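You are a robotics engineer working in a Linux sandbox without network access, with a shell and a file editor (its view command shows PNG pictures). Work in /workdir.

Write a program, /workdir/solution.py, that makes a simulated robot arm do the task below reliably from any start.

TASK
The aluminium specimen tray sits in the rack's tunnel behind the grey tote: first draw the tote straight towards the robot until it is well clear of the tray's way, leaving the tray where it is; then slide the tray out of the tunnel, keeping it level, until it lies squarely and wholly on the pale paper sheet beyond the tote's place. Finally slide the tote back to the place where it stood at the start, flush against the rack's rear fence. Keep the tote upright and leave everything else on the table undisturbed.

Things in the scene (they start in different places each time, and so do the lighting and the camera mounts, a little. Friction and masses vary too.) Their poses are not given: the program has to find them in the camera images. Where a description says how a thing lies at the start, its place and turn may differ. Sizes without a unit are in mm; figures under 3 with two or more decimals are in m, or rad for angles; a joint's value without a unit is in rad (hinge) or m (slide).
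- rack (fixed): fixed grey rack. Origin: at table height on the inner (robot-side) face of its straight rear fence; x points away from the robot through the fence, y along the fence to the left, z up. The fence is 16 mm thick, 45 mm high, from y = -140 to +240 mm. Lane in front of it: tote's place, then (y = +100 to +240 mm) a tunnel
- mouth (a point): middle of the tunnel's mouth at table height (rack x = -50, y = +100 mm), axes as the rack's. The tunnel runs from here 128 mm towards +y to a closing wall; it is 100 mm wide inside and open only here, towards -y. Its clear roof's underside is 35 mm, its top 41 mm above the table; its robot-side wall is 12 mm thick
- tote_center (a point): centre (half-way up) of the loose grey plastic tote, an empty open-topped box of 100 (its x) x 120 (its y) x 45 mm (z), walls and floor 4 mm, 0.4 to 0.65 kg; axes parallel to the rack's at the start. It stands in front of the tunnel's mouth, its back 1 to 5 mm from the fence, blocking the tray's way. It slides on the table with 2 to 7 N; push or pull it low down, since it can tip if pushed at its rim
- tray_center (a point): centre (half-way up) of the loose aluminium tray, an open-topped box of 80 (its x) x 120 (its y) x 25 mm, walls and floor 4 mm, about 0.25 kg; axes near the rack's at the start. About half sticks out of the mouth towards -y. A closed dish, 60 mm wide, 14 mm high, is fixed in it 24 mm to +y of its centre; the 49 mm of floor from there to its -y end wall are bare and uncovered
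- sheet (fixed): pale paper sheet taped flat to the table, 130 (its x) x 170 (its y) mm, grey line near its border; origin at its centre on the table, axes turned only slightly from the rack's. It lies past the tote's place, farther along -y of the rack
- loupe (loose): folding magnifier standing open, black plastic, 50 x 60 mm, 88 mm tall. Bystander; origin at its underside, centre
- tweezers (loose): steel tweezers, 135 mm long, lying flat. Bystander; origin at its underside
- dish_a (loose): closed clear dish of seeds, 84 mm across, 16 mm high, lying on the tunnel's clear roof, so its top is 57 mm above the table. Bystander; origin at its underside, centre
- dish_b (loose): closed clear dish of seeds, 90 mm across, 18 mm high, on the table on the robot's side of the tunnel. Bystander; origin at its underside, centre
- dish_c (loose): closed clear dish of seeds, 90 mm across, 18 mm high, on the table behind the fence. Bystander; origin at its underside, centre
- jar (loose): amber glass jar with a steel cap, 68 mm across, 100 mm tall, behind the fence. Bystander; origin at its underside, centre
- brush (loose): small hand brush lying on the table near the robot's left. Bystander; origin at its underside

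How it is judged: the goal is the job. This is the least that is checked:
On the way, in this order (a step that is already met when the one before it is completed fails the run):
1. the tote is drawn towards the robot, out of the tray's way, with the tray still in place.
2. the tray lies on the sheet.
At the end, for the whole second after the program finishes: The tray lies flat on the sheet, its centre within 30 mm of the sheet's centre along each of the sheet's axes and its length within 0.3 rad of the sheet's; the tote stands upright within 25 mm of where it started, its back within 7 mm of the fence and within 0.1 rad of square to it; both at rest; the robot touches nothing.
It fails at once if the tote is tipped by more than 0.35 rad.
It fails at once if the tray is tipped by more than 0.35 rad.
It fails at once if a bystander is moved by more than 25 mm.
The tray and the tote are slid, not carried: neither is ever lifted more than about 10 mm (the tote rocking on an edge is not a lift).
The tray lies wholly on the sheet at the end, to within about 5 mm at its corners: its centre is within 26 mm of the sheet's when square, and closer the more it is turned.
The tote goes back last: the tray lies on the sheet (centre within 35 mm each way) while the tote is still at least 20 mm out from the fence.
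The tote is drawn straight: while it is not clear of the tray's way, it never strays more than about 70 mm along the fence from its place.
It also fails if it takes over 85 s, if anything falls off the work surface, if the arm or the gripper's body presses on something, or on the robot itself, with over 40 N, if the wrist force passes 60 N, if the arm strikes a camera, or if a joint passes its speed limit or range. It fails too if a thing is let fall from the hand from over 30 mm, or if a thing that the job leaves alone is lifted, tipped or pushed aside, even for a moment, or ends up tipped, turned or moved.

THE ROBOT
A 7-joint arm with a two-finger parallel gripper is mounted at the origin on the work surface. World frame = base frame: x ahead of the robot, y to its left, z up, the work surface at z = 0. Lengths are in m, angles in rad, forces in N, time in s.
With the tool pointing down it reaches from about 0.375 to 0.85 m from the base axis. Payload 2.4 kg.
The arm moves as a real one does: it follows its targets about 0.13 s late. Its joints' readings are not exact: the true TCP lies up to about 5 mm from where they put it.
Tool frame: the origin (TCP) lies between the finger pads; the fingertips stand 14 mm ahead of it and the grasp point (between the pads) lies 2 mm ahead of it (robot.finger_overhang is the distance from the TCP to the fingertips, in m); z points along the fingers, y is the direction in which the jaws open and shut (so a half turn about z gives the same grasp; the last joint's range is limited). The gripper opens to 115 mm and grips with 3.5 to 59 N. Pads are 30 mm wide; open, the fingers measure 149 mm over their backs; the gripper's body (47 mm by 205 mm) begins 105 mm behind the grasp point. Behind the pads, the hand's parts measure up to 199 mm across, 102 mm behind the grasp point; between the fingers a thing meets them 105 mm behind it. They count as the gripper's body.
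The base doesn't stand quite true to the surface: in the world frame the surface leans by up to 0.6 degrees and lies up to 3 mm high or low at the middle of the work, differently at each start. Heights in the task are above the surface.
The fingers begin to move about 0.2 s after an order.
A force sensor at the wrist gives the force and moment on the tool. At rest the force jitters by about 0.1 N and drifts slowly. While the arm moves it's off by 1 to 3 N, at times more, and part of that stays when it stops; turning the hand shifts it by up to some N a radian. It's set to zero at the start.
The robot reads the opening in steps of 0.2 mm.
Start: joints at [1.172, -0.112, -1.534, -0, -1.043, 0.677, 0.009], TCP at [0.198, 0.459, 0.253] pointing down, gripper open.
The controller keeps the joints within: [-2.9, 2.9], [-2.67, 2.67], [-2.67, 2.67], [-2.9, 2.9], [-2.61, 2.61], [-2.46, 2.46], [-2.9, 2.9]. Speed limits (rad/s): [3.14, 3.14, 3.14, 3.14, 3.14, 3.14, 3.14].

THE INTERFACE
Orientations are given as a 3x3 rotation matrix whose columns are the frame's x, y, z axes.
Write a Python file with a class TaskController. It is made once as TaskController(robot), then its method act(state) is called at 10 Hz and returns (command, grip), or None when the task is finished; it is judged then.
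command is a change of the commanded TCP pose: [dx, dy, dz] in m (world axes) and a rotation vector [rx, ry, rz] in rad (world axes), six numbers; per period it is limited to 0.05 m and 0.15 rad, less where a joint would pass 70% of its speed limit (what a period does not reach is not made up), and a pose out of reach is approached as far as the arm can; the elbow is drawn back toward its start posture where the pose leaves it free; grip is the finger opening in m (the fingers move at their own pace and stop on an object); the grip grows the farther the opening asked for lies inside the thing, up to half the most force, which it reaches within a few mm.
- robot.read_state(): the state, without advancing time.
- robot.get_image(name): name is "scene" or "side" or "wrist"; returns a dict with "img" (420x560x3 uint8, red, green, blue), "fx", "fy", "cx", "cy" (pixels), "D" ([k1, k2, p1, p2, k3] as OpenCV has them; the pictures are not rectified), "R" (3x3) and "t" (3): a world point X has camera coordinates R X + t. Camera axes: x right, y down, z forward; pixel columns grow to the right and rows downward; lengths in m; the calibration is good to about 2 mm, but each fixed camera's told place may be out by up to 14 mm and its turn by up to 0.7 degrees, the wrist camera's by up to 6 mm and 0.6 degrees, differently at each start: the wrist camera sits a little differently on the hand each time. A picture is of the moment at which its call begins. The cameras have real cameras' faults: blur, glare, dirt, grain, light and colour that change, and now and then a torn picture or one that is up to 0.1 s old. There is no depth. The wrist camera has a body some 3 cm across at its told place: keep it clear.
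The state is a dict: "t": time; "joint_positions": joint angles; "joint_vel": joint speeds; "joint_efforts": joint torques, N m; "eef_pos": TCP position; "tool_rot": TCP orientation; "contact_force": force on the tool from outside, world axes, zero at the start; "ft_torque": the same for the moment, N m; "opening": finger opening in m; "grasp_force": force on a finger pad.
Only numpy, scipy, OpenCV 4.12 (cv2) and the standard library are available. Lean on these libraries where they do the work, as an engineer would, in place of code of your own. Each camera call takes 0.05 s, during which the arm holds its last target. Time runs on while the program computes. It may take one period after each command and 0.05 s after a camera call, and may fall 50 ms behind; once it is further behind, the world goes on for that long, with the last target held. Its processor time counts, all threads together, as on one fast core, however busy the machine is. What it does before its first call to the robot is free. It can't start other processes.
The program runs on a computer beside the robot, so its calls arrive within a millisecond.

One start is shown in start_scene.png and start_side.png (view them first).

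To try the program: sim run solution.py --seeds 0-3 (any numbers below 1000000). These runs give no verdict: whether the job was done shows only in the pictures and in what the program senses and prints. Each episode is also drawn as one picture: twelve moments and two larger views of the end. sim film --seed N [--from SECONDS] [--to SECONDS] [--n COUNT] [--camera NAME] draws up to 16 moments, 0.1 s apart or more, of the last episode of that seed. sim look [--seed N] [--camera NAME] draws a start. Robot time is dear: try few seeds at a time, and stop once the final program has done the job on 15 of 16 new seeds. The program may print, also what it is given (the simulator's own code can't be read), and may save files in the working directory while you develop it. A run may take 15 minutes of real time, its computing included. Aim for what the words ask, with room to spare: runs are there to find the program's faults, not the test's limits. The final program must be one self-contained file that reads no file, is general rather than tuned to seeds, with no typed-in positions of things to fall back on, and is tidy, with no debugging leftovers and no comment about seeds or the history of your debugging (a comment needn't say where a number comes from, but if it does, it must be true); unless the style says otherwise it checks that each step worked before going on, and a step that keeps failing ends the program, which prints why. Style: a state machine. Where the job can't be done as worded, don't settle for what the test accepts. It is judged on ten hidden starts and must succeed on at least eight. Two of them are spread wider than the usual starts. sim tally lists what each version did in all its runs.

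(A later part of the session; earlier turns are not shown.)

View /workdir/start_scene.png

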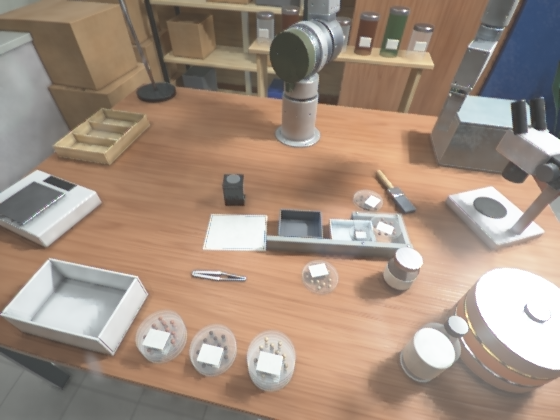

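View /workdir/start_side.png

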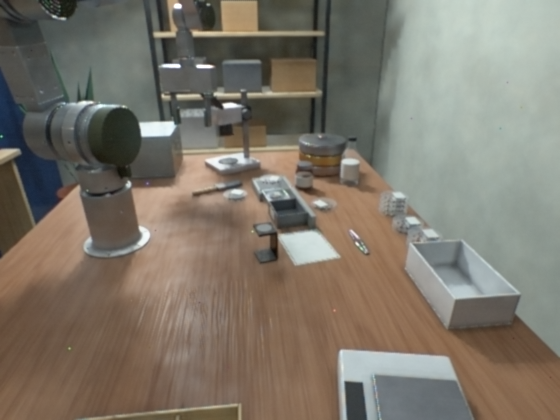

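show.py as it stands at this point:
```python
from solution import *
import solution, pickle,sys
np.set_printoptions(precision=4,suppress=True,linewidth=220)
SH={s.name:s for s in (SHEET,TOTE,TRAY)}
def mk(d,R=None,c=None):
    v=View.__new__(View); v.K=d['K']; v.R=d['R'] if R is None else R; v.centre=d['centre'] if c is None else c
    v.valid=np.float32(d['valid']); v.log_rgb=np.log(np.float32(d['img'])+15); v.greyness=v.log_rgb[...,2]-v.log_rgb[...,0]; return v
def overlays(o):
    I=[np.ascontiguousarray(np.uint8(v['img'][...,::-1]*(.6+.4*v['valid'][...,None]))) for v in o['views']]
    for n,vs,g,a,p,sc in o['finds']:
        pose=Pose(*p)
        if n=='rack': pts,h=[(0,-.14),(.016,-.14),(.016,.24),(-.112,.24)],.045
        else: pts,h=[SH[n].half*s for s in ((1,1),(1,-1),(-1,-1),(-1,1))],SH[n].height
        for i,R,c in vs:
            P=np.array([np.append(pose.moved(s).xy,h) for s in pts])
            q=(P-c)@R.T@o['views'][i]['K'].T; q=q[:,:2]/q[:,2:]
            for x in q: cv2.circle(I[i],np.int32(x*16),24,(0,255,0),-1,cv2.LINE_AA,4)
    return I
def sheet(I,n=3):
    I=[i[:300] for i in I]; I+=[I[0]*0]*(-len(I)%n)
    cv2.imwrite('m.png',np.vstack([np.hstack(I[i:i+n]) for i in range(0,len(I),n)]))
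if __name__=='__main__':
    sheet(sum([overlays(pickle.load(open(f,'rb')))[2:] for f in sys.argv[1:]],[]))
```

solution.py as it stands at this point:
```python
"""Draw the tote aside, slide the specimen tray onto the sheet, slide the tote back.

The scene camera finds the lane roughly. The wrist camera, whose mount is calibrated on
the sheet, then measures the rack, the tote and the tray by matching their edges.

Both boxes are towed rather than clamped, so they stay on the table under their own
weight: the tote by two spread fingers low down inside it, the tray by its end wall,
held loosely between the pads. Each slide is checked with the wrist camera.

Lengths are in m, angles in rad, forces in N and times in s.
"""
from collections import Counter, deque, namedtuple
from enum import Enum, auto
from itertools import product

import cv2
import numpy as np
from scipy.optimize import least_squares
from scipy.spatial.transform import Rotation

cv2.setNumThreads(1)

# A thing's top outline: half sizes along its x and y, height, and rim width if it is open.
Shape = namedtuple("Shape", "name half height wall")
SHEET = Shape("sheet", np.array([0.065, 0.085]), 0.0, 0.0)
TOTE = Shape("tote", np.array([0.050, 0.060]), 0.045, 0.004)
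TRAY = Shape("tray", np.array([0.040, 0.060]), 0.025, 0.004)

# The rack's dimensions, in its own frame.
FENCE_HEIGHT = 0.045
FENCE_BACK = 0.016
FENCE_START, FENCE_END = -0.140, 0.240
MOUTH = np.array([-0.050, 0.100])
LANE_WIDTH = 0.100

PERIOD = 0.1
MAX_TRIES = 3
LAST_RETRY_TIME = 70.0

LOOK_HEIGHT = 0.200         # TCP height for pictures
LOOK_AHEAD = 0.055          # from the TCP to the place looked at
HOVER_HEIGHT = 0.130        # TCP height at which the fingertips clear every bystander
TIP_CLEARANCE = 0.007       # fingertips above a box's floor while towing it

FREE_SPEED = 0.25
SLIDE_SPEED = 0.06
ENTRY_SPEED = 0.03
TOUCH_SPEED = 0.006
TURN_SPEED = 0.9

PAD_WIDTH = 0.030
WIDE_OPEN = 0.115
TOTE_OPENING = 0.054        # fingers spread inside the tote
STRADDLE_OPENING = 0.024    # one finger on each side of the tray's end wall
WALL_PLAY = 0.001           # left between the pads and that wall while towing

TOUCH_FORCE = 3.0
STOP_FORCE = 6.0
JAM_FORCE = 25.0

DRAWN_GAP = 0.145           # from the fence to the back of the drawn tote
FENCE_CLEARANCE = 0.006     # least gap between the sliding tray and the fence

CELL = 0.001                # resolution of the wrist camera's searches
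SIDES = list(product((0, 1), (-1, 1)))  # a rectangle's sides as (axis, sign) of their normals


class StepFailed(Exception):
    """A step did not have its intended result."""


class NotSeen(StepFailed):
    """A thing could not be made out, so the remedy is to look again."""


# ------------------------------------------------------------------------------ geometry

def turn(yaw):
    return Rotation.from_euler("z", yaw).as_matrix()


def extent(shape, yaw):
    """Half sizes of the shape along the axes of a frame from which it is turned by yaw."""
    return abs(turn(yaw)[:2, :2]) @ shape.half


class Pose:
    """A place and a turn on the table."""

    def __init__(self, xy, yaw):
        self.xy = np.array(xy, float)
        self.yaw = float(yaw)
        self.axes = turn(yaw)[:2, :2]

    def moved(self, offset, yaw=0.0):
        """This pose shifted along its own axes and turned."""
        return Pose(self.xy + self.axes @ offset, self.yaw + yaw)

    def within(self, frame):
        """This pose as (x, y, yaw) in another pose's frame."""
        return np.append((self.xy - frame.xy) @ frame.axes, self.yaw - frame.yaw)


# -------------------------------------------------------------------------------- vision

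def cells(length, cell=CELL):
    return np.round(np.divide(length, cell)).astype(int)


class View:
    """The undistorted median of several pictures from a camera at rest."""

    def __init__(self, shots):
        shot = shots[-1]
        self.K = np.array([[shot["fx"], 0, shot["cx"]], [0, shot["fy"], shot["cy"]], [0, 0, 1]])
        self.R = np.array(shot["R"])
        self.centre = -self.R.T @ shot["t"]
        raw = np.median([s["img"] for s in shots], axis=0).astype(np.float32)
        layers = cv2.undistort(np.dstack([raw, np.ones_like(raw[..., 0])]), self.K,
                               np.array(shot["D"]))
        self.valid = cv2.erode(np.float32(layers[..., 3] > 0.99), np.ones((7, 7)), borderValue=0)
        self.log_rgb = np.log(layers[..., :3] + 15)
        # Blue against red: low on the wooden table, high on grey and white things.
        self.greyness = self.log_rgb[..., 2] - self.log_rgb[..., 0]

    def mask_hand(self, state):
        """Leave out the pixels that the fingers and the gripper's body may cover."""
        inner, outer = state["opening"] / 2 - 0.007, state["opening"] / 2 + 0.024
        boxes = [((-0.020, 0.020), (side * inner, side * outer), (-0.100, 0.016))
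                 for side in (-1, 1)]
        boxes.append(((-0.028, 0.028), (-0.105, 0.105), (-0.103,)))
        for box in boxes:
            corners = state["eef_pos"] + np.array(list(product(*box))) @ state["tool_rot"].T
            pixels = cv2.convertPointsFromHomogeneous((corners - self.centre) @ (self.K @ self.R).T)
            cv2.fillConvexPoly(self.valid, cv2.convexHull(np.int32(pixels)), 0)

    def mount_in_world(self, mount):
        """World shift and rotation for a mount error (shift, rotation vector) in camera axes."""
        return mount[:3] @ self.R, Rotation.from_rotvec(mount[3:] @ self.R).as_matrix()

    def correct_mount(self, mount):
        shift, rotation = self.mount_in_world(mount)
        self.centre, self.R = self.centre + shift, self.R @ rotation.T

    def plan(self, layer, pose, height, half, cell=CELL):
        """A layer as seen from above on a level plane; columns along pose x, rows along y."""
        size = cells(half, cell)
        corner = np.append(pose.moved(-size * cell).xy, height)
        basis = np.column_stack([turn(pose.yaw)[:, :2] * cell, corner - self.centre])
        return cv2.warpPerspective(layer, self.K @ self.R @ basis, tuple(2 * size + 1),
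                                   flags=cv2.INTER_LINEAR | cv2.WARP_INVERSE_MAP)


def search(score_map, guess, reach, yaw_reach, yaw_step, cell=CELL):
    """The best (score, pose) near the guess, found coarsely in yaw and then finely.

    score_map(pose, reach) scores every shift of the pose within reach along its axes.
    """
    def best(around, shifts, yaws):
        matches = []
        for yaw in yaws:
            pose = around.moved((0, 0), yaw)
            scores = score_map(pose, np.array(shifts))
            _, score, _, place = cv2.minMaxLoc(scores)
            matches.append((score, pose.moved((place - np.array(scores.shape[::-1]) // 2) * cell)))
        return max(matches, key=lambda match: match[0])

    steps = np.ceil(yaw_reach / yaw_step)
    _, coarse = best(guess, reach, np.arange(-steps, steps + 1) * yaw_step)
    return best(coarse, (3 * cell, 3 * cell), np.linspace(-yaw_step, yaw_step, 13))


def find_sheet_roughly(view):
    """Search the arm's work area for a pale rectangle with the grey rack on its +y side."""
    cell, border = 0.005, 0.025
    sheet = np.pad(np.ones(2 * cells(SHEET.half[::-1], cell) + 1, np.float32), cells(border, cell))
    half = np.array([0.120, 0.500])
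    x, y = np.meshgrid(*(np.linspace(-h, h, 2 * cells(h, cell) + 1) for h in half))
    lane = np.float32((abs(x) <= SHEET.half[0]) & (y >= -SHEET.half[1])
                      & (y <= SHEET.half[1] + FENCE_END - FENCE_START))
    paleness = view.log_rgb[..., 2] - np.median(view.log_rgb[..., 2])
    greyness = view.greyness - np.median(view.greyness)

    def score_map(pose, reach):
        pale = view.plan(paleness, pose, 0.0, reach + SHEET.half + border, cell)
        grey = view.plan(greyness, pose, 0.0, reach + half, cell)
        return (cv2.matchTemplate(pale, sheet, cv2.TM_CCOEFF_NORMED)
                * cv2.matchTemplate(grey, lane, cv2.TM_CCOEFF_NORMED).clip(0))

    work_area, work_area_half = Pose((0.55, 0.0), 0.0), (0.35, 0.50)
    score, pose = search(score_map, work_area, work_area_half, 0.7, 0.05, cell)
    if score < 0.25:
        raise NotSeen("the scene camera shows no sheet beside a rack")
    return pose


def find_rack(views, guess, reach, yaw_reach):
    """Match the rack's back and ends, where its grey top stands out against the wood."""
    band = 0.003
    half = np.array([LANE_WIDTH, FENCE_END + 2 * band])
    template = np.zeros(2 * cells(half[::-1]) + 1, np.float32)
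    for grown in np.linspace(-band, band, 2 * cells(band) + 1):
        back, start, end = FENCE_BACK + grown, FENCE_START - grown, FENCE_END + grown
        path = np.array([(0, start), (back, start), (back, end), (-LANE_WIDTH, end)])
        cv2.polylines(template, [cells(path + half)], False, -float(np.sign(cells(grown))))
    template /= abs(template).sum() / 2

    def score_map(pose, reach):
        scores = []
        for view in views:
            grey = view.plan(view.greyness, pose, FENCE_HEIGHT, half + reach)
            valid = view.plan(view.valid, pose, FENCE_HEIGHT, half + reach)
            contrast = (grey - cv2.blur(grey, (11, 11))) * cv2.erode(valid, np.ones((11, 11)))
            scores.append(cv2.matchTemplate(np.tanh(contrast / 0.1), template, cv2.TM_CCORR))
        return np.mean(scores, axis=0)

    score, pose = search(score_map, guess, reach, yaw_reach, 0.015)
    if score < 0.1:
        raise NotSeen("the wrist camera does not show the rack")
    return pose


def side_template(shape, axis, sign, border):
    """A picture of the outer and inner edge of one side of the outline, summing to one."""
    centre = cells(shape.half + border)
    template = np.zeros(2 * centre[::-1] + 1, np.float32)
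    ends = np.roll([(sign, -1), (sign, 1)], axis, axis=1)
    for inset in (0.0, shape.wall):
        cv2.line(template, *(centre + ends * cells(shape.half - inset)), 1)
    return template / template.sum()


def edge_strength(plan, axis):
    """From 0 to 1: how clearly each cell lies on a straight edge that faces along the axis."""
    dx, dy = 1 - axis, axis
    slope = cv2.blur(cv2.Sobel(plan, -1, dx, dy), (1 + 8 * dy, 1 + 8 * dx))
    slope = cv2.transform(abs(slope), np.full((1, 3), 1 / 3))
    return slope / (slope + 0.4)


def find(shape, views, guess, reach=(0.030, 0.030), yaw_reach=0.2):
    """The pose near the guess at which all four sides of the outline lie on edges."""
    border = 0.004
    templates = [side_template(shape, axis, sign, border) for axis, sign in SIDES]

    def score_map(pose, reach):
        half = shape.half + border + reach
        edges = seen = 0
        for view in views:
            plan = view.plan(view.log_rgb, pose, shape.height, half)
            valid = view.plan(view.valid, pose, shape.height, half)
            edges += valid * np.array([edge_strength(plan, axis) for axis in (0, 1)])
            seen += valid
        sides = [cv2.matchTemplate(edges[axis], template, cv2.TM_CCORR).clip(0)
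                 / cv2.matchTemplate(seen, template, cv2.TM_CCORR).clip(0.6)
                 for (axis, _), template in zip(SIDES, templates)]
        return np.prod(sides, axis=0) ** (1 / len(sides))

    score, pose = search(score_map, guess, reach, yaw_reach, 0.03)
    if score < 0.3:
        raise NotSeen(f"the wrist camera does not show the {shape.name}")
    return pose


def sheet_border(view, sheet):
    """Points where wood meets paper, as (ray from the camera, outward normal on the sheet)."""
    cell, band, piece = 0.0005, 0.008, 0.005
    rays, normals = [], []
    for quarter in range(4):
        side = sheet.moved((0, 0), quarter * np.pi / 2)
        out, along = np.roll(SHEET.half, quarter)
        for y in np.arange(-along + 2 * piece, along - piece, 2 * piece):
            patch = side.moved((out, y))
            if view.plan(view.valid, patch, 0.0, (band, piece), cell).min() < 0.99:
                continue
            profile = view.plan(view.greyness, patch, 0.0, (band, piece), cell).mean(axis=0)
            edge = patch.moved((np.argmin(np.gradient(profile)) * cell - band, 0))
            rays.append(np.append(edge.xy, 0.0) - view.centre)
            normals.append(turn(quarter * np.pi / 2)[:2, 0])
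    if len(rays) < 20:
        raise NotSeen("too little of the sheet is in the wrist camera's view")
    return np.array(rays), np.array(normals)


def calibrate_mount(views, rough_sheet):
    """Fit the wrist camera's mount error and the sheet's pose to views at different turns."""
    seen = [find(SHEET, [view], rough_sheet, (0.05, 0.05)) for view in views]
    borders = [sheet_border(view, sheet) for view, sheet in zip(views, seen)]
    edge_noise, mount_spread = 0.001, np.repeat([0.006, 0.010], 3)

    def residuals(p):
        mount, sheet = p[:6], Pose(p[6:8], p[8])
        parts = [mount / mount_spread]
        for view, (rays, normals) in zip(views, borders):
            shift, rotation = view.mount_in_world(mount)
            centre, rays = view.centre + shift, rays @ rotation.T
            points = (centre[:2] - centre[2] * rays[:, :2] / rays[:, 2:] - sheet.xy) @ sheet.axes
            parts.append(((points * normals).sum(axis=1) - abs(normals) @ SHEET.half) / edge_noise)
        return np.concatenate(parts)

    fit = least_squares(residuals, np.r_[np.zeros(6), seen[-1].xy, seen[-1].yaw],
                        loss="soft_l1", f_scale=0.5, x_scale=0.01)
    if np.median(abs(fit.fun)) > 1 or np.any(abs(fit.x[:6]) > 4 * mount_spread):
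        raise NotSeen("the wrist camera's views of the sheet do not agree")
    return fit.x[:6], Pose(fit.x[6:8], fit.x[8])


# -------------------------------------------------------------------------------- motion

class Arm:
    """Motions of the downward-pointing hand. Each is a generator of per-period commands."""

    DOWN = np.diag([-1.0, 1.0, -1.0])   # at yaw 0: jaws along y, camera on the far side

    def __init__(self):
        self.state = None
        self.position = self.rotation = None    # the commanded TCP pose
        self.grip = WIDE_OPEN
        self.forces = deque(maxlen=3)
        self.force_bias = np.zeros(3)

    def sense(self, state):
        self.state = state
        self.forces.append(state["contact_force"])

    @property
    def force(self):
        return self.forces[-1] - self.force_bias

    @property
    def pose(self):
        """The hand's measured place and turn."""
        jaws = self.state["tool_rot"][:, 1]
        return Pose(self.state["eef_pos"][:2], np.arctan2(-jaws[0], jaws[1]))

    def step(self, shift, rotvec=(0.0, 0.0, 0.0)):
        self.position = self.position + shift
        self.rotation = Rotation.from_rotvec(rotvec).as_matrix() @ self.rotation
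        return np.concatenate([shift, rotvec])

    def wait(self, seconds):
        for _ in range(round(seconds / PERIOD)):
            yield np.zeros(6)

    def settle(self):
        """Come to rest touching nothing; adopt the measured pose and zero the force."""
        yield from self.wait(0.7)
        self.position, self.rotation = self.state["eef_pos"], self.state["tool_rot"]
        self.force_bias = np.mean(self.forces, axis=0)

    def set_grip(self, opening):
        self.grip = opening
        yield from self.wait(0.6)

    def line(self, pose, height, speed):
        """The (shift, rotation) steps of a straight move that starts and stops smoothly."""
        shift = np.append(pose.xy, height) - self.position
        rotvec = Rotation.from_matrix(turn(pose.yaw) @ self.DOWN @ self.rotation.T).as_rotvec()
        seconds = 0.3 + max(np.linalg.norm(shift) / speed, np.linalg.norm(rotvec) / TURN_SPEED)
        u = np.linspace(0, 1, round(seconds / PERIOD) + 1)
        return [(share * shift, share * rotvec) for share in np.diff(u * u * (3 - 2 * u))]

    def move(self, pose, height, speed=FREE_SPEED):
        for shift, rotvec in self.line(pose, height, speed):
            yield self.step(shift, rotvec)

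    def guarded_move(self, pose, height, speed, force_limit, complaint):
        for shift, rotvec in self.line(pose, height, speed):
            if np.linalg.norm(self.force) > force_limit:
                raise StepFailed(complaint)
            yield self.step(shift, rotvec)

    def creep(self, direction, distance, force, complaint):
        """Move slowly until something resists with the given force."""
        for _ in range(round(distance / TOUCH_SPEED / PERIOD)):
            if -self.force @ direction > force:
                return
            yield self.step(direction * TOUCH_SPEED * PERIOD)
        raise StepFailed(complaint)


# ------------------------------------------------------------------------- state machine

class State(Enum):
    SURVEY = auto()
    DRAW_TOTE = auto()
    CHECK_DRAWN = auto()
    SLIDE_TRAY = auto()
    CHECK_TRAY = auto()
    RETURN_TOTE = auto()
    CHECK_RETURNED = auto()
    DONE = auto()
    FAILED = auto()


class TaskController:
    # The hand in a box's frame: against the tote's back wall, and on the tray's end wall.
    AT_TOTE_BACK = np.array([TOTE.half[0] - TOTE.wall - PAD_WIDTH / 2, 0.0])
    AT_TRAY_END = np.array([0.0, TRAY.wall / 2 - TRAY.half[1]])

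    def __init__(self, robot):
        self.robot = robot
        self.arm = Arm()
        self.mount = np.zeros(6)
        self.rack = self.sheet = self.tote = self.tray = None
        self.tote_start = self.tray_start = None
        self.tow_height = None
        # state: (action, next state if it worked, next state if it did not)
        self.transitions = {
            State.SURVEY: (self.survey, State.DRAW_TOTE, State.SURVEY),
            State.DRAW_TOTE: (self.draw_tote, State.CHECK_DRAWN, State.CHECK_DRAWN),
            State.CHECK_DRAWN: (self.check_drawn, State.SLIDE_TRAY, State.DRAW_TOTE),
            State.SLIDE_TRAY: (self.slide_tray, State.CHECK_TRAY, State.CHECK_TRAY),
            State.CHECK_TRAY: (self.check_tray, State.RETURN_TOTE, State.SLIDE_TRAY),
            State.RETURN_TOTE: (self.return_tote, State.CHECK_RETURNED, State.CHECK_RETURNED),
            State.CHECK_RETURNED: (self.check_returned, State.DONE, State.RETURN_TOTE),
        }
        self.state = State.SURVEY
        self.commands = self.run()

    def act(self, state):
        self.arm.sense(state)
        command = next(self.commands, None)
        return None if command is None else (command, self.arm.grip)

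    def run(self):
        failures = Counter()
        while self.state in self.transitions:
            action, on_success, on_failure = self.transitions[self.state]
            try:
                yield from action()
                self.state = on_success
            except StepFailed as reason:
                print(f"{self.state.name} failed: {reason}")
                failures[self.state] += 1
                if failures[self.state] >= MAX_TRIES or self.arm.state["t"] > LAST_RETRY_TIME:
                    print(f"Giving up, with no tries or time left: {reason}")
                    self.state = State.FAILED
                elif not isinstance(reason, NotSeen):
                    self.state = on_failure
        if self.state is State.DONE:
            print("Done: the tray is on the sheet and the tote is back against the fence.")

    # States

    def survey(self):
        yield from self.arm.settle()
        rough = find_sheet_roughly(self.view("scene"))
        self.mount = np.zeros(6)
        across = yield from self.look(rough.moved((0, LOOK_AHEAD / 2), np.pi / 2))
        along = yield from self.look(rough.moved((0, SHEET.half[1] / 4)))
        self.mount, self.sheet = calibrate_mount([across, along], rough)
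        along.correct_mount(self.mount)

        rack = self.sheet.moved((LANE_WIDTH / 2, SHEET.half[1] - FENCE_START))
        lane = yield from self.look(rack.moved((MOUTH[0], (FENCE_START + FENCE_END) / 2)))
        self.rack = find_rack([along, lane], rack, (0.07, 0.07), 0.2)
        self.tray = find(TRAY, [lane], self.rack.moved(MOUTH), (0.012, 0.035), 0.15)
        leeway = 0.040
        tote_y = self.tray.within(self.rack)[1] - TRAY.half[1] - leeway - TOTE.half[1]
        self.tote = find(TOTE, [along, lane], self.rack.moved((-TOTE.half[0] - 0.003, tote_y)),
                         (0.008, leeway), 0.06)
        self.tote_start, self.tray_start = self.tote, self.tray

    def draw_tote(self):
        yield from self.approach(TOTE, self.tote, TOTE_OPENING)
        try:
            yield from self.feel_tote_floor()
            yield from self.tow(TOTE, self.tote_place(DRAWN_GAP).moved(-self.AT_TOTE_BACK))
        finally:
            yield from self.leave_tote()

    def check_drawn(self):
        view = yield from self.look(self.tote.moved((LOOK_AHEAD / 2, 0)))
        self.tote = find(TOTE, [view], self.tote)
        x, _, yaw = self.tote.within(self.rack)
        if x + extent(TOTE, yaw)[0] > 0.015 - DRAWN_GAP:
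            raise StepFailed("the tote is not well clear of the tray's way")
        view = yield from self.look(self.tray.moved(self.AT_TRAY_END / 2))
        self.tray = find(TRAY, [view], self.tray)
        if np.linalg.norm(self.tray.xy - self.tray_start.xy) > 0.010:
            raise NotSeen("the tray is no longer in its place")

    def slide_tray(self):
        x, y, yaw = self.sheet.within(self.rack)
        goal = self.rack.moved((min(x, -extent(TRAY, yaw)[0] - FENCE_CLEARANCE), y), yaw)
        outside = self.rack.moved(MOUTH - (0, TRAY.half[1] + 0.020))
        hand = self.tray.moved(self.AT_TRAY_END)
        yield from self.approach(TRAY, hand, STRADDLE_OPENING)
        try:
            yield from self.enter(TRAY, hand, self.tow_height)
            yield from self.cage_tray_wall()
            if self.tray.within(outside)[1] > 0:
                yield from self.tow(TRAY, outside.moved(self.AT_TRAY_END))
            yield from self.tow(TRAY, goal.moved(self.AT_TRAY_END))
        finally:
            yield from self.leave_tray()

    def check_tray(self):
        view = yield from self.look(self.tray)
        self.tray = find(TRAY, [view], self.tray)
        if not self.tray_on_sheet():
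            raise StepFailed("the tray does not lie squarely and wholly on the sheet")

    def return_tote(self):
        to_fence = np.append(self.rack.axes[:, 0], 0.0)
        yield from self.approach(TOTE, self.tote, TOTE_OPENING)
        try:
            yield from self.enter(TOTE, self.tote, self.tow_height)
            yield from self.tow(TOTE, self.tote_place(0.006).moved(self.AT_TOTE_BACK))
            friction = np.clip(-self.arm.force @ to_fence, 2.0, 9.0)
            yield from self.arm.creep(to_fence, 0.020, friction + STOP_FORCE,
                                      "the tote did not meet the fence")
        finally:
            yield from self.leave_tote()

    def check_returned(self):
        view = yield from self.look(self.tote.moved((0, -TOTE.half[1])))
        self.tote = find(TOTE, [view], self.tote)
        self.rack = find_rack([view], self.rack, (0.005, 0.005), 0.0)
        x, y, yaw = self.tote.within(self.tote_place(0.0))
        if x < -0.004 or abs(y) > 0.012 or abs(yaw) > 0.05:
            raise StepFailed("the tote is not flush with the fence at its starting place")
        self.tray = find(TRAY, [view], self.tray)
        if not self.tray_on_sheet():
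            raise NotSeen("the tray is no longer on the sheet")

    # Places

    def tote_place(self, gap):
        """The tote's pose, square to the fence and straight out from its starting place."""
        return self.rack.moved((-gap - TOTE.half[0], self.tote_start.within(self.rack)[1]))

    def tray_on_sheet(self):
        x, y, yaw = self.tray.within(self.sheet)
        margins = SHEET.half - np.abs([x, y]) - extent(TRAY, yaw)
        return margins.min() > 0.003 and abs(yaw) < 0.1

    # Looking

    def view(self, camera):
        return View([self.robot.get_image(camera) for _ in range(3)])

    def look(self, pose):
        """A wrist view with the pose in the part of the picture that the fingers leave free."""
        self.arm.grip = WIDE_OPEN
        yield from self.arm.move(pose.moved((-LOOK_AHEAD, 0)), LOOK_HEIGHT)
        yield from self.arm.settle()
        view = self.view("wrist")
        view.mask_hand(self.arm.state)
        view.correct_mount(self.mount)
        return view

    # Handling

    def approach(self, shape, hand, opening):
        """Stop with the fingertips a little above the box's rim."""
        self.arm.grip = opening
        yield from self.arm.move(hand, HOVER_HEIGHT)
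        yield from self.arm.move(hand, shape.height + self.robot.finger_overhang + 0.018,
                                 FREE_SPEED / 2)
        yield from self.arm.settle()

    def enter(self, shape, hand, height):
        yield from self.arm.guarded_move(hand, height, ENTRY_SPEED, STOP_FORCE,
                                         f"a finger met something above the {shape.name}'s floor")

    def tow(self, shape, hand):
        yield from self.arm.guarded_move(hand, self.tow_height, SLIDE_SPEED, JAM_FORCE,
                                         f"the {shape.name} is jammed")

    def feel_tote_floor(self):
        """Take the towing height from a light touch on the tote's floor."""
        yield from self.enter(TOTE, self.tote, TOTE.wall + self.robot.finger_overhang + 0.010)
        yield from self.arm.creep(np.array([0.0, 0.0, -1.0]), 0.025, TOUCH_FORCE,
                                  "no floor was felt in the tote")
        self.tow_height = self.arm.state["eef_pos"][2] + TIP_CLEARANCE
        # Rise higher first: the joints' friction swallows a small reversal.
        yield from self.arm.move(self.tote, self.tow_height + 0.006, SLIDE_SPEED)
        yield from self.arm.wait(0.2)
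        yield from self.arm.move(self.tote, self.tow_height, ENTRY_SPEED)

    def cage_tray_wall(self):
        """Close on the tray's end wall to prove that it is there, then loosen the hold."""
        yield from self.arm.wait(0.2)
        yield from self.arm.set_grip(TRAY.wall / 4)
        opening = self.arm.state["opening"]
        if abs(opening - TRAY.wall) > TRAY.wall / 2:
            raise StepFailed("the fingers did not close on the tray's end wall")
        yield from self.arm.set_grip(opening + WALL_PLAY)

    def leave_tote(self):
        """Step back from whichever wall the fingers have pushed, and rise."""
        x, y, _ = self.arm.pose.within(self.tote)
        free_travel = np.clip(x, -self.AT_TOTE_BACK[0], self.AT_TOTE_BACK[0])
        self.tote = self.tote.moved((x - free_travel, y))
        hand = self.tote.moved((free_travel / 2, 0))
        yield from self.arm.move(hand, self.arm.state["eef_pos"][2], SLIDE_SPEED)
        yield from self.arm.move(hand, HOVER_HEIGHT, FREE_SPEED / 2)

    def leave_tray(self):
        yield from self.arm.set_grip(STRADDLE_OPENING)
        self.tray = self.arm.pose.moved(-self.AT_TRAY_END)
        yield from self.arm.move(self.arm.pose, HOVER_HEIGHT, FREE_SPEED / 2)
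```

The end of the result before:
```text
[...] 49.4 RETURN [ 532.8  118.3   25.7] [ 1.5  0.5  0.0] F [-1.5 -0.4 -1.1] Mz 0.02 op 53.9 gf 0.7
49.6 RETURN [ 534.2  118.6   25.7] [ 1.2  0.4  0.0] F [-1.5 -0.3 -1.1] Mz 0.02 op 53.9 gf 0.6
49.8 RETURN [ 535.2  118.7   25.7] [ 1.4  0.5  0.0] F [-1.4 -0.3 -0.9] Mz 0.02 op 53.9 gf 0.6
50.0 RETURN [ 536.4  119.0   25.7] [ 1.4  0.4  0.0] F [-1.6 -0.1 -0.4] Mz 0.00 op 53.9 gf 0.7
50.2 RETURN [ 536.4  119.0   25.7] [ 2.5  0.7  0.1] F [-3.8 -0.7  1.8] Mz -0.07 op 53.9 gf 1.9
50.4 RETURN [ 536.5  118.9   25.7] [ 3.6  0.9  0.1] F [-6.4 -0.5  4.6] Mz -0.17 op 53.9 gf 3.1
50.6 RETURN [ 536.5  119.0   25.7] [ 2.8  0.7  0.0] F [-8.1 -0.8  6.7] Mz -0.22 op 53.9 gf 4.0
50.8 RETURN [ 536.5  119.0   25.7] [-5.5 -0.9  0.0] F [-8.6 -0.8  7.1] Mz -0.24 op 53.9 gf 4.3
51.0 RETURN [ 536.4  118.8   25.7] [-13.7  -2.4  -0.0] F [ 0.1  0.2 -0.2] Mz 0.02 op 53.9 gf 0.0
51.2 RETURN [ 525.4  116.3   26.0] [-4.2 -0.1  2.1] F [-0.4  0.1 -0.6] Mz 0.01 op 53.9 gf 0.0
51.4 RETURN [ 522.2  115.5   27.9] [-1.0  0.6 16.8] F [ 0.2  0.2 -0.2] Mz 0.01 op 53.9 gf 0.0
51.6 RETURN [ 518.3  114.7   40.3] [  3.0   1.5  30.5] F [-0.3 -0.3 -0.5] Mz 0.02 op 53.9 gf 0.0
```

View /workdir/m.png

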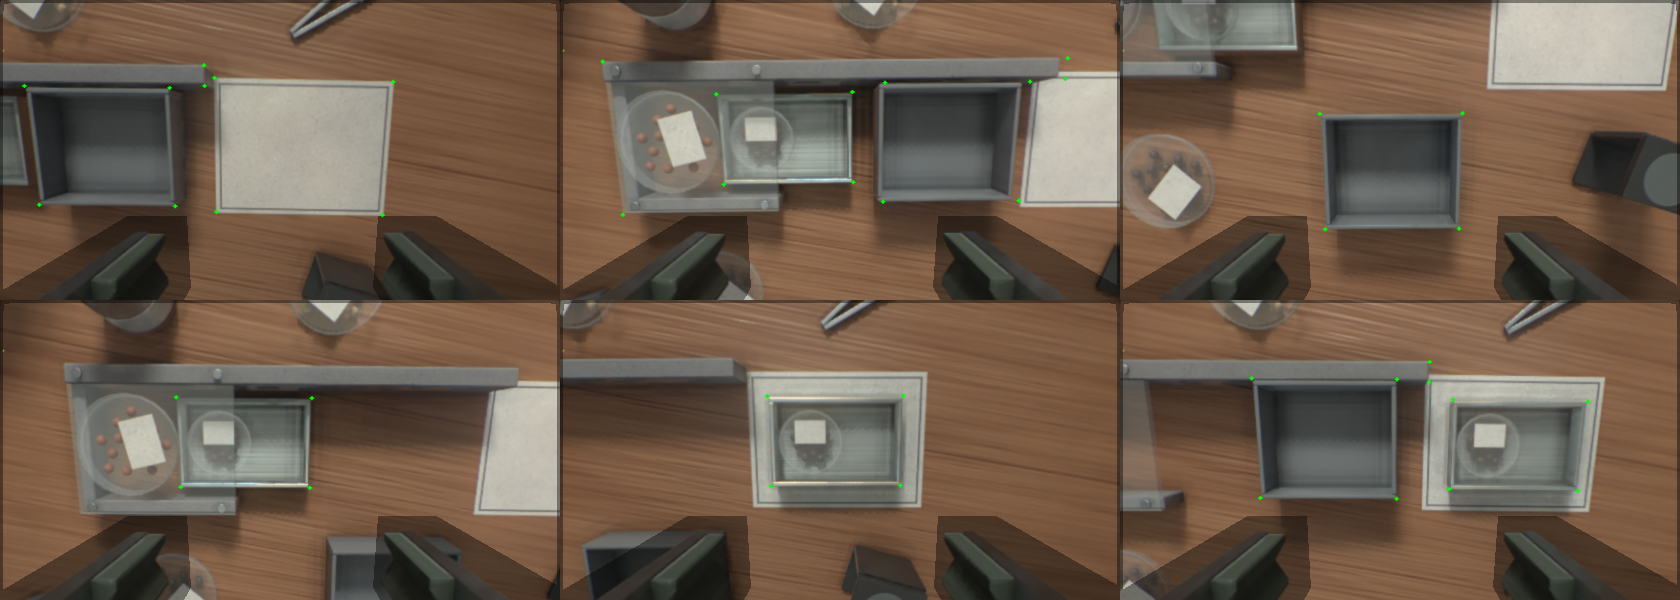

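```bash
cd /workdir; cat > t3.py <<'E'
from show import *
import glob
np.set_printoptions(precision=2)
o=pickle.load(open(glob.glob('d/r_*')[0],'rb'))
for k in (0,1):
  n,vs,g,a,p,sc=o['finds'][k]; i,R,c=vs[0]; v=mk(o['views'][i],R,c); sh=Pose(*p)
  for name,L in (('grey',v.greyness),('blue',np.exp(v.log_rgb[...,2])),('green',np.exp(v.log_rgb[...,1])),('lin',(np.exp(v.log_rgb[...,1])-15).clip(0)**2.2)):
    E=[]
    for q in range(4):
        out,al=np.roll(SHEET.half,q)
        pr=v.plan(L,sh.moved((0,0),q*np.pi/2).moved((out,0)),0,(.008,.03),.00025).mean(0)
        gr=np.gradient(cv2.GaussianBlur(pr[None],(0,0),2)[0])
        E.append((np.argmin(gr[18:])+18)*.25-8)
        if name=='green' and q==0: print(np.int32(pr[::2]))
    print(name,E,'scale%',(E[0]+E[2])/1.3,(E[1]+E[3])/1.7)
# score of the tote and rack against camera height
for dz in (-.004,0,.004,.008,.012):
    r=[]
    for n,vs,g,a,p,sc in o['finds'][2:5]:
        V=[mk(o['views'][i],R,c+(0,0,dz)) for i,R,c in vs]
        _s=search
        def S(*a):
            x=_s(*a); r.append((n,round(x[0],3))); return x
        solution.search=S
        find_rack(V,Pose(*p),(.01,.01),0) if n=='rack' else find(SH[n],V,Pose(*p),(.01,.01),0)
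    print(dz,r)
E
python3 t3.py
```

```text
grey [np.float64(1.0), np.float64(1.5), np.float64(0.75), np.float64(0.25)] scale% 1.346153846153846 1.0294117647058825
blue [np.float64(0.75), np.float64(1.0), np.float64(0.0), np.float64(0.0)] scale% 0.5769230769230769 0.5882352941176471
[185 184 182 177 165 149 139 139 148 163 175 181 184 185 184 182 174 158 140 127 120 116 115 115 114 114 114 113 113 113 113 112 112]
green [np.float64(0.75), np.float64(1.0), np.float64(0.0), np.float64(0.0)] scale% 0.5769230769230769 0.5882352941176471
lin [np.float64(0.5), np.float64(0.75), np.float64(-0.25), np.float64(-0.25)] scale% 0.1923076923076923 0.29411764705882354
grey [np.float64(0.25), np.float64(1.0), np.float64(1.75), np.float64(1.25)] scale% 1.5384615384615383 1.3235294117647058
blue [np.float64(0.25), np.float64(0.5), np.float64(1.0), np.float64(0.75)] scale% 0.9615384615384615 0.7352941176470589
[190 187 179 167 154 144 146 155 168 180 187 190 190 189 186 175 161 143 129 121 117 117 116 116 116 115 115 115 114 114 114 114 114]
green [np.float64(0.25), np.float64(0.25), np.float64(0.75), np.float64(0.75)] scale% 0.7692307692307692 0.5882352941176471
lin [np.float64(0.0), np.float64(0.25), np.float64(0.75), np.float64(0.5)] scale% 0.5769230769230769 0.4411764705882353
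-0.004 [('rack', 0.958), ('tray', 0.607), ('tote', 0.552)]
0 [('rack', 0.973), ('tray', 0.661), ('tote', 0.584)]
0.004 [('rack', 0.991), ('tray', 0.662), ('tote', 0.616)]
0.008 [('rack', 0.947), ('tray', 0.652), ('tote', 0.665)]
0.012 [('rack', 0.977), ('tray', 0.622), ('tote', 0.601)]
```

```bash
cd /workdir; python3 - <<'E'
s=open('solution.py').read()
def rep(a,b):
    global s
    assert s.count(a)==1,a
    s=s.replace(a,b)
rep('''    rays, normals = [], []
''','''    light = np.exp(2.2 * view.log_rgb[..., 1])
    rays, normals = [], []
''')
rep('''            profile = view.plan(view.greyness, patch, 0.0, (band, piece), cell).mean(axis=0)
            edge = patch.moved((np.argmin(np.gradient(profile)) * cell - band, 0))
''','''            colour_slope, light_slope = (
                np.gradient(view.plan(layer, patch, 0.0, (band, piece), cell).mean(axis=0))
                for layer in (view.greyness, light))
            # Colour tells the border from the printed line; brightness places it more truly.
            near = abs(np.arange(len(light_slope)) - np.argmin(colour_slope)) * cell < 0.003
            edge = patch.moved((np.argmin(light_slope * near) * cell - band, 0))
''')
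rep('A thing could not be made out, so the remedy','A thing was not seen where it should be, so the remedy')
rep('''    CHECK_DRAWN = auto()
    SLIDE_TRAY = auto()
''','''    LEAVE_DRAWN = auto()
    CHECK_DRAWN = auto()
    SLIDE_TRAY = auto()
    LEAVE_TRAY = auto()
''')
rep("    CHECK_RETURNED = auto()\n","    LEAVE_RETURNED = auto()\n    CHECK_RETURNED = auto()\n")
rep('''(self.draw_tote, State.CHECK_DRAWN, State.CHECK_DRAWN),
''','''(self.draw_tote, State.LEAVE_DRAWN, State.LEAVE_DRAWN),
            State.LEAVE_DRAWN: (self.leave_tote, State.CHECK_DRAWN, State.FAILED),
''')
rep('''(self.slide_tray, State.CHECK_TRAY, State.CHECK_TRAY),
''','''(self.slide_tray, State.LEAVE_TRAY, State.LEAVE_TRAY),
            State.LEAVE_TRAY: (self.leave_tray, State.CHECK_TRAY, State.FAILED),
''')
rep('''(self.return_tote, State.CHECK_RETURNED, State.CHECK_RETURNED),
''','''(self.return_tote, State.LEAVE_RETURNED, State.LEAVE_RETURNED),
            State.LEAVE_RETURNED: (self.leave_tote, State.CHECK_RETURNED, State.FAILED),
''')
rep('''        try:
            yield from self.feel_tote_floor()
            yield from self.tow(TOTE, self.tote_place(DRAWN_GAP).moved(-self.AT_TOTE_BACK))
        finally:
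            yield from self.leave_tote()
''','''        yield from self.feel_tote_floor()
        yield from self.tow(TOTE, self.tote_place(DRAWN_GAP).moved(-self.AT_TOTE_BACK))
''')
rep('''        try:
            yield from self.enter(TRAY, hand, self.tow_height)
            yield from self.cage_tray_wall()
            if self.tray.within(outside)[1] > 0:
                yield from self.tow(TRAY, outside.moved(self.AT_TRAY_END))
            yield from self.tow(TRAY, goal.moved(self.AT_TRAY_END))
        finally:
            yield from self.leave_tray()
''','''        yield from self.enter(TRAY, hand, self.tow_height)
        yield from self.cage_tray_wall()
        if self.tray.within(outside)[1] > 0:
            yield from self.tow(TRAY, outside.moved(self.AT_TRAY_END))
        yield from self.tow(TRAY, self.tray_place().moved(self.AT_TRAY_END))
''')
rep('''        x, y, yaw = self.sheet.within(self.rack)
        goal = self.rack.moved((min(x, -extent(TRAY, yaw)[0] - FENCE_CLEARANCE), y), yaw)
''','')
rep('''    def tray_on_sheet''','''    def tray_place(self):
        """The sheet's pose, shifted if need be to keep the tray off the fence and the tote."""
        *centre, yaw = self.sheet.within(self.rack)
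        tote_corner = (0.0, self.tote_start.within(self.rack)[1] - TOTE.half[1])
        return self.rack.moved(np.minimum(centre, tote_corner - extent(TRAY, yaw) - TRAY_ROOM), yaw)

    def tray_on_sheet''')
rep("FENCE_CLEARANCE = 0.006     # least gap between the sliding tray and the fence","TRAY_ROOM = (0.006, 0.012)  # least gaps from the placed tray to the fence and the tote's place")
rep('''        try:
            yield from self.enter(TOTE, self.tote, self.tow_height)
            yield from self.tow(TOTE, self.tote_place(0.006).moved(self.AT_TOTE_BACK))
            friction = np.clip(-self.arm.force @ to_fence, 2.0, 9.0)
            yield from self.arm.creep(to_fence, 0.020, friction + STOP_FORCE,
                                      "the tote did not meet the fence")
        finally:
            yield from self.leave_tote()
''','''        yield from self.enter(TOTE, self.tote, self.tow_height)
        yield from self.tow(TOTE, self.tote_place(0.008).moved(self.AT_TOTE_BACK))
        friction = np.clip(-self.arm.force @ to_fence, 2.0, 9.0)
        yield from self.arm.creep(to_fence, 0.025, friction + STOP_FORCE,
                                  "the tote did not meet the fence")
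''')
rep('''        across = yield from self.look(rough.moved((0, LOOK_AHEAD / 2), np.pi / 2))
''','''        across = yield from self.look(quarter_turned(rough).moved((LOOK_AHEAD / 2, 0)))
''')
rep('''class Arm:
''','''def quarter_turned(pose):
    """The pose turned left by a quarter, or right if the last joint would near its limit."""
    wrist_turn = pose.yaw - np.arctan2(pose.xy[1], pose.xy[0])
    return pose.moved((0, 0), np.pi / 2 if wrist_turn < 0.7 else -np.pi / 2)


class Arm:
''')
open('solution.py','w').write(s)
E
cat solution.py tail.py > dev.py; sim run dev.py --seeds 2-5
```

```text
seed 2: ran (57.19 s, 2.79 s of it while the program computed)
  peaks (forces smoothed over 0.04 s; joint_speed as a share of its limit): {'wrist_N': 12.91, 'joint_speed': 0.38}
  printed:
    10.8 SURVEY tote [-0.053  -0.0449  0.    ] tray [-0.0529  0.1031 -0.02  ] sheet:0.68 sheet:0.76 rack:0.81 tray:0.63 tote:0.57
       rack [ 0.5235 -0.0668] -0.166 sheet [-0.051  -0.233   0.0225] mount [ 0.0003 -0.0041 -0.003  -0.001  -0.0058 -0.0007]
    27.3 CHECK_DRAWN tote [-0.1931 -0.0429  0.    ] tray [-0.0529  0.1041 -0.02  ] tote:0.64 tray:0.59
    42.0 CHECK_TRAY tote [-0.1931 -0.0429  0.    ] tray/sheet [-0.0011  0.0009  0.0001] tray:0.56
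    Done: the tray is on the sheet and the tote is back against the fence.
    55.2 CHECK_RETURNED tote [-0.0503 -0.0432  0.0025] tray/sheet [-0.0011  0.0029 -0.0049] tote:0.64 rack:0.76 tray:0.61
    d/r_3446098.pkl tow 0.024912955007189333 min radius 0.303
seed 3: ran (56.98 s, 2.98 s of it while the program computed)
  peaks (forces smoothed over 0.04 s; joint_speed as a share of its limit): {'wrist_N': 12.68, 'joint_speed': 0.38}
  printed:
    10.5 SURVEY tote [-0.054 -0.047  0.   ] tray [-0.047  0.1    0.   ] sheet:0.80 sheet:0.80 rack:0.78 tray:0.68 tote:0.69
       rack [0.5249 0.0833] 0.033 sheet [-0.0506 -0.2316  0.09  ] mount [ 0.0014 -0.0013  0.0008 -0.0012 -0.0006 -0.0002]
    27.2 CHECK_DRAWN tote [-0.1931 -0.045   0.005 ] tray [-0.047  0.1    0.005] tote:0.66 tray:0.64
    41.8 CHECK_TRAY tote [-0.1931 -0.045   0.005 ] tray/sheet [0.0003 0.0007 0.0004] tray:0.63
    Done: the tray is on the sheet and the tote is back against the fence.
    54.9 CHECK_RETURNED tote [-0.0492 -0.0507  0.0025] tray/sheet [ 0.0013  0.0027 -0.0096] tote:0.73 rack:0.83 tray:0.63
    d/r_3411666.pkl tow 0.02406602925376696 min radius 0.302
seed 4: ran (55.55 s, 2.75 s of it while the program computed)
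  peaks (forces smoothed over 0.04 s; joint_speed as a share of its limit): {'wrist_N': 12.16, 'joint_speed': 0.4}
  printed:
    10.1 SURVEY tote [-0.048 -0.052  0.   ] tray [-0.045  0.103  0.   ] sheet:0.79 sheet:0.79 rack:0.89 tray:0.63 tote:0.67
       rack [0.5423 0.1623] -0.164 sheet [-0.0506 -0.2257 -0.025 ] mount [ 0.0002  0.0002  0.0003 -0.0001  0.0018  0.0003]
    26.0 CHECK_DRAWN tote [-0.1934 -0.0489  0.015 ] tray [-0.045  0.103  0.005] tote:0.68 tray:0.61
    40.6 CHECK_TRAY tote [-0.1934 -0.0489  0.015 ] tray/sheet [0.0035 0.0018 0.01  ] tray:0.64
    Done: the tray is on the sheet and the tote is back against the fence.
    53.6 CHECK_RETURNED tote [-0.0498 -0.0538 -0.0025] tray/sheet [0.0035 0.0038 0.005 ] tote:0.72 rack:0.81 tray:0.68
    d/r_3438698.pkl tow 0.028949683892314764 min radius 0.344
seed 5: ran (55.73 s, 2.83 s of it while the program computed)
  peaks (forces smoothed over 0.04 s; joint_speed as a share of its limit): {'wrist_N': 11.37, 'joint_speed': 0.4}
  printed:
    10.0 SURVEY tote [-0.052  -0.0528 -0.005 ] tray [-0.0558  0.1082 -0.02  ] sheet:0.79 sheet:0.80 rack:0.70 tray:0.64 tote:0.64
       rack [0.5301 0.1918] -0.088 sheet [-0.0503 -0.2188  0.065 ] mount [-0.001   0.0019 -0.0015 -0.0063 -0.0012 -0.0002]
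    26.3 CHECK_DRAWN tote [-0.1933 -0.0512  0.    ] tray [-0.0568  0.1082 -0.025 ] tote:0.64 tray:0.62
    40.8 CHECK_TRAY tote [-0.1933 -0.0512  0.    ] tray/sheet [ 0.0009 -0.0019 -0.    ] tray:0.64
    Done: the tray is on the sheet and the tote is back against the fence.
    53.8 CHECK_RETURNED tote [-0.0486 -0.0531 -0.0025] tray/sheet [0.0009 0.0041 0.005 ] tote:0.67 rack:0.79 tray:0.62
    d/r_3414080.pkl tow 0.026744955672817587 min radius 0.34
seed 2 drawn, picture: /workdir/pics/film_23_2.png
seed 3 drawn, picture: /workdir/pics/film_23_3.png
seed 4 drawn, picture: /workdir/pics/film_23_4.png
seed 5 drawn, picture: /workdir/pics/film_23_5.png
4 run
```

View /workdir/pics/film_23_2.png

```bash
cd /workdir; python3 show.py d/r_3438698.pkl d/r_3414080.pkl
```

View /workdir/m.png

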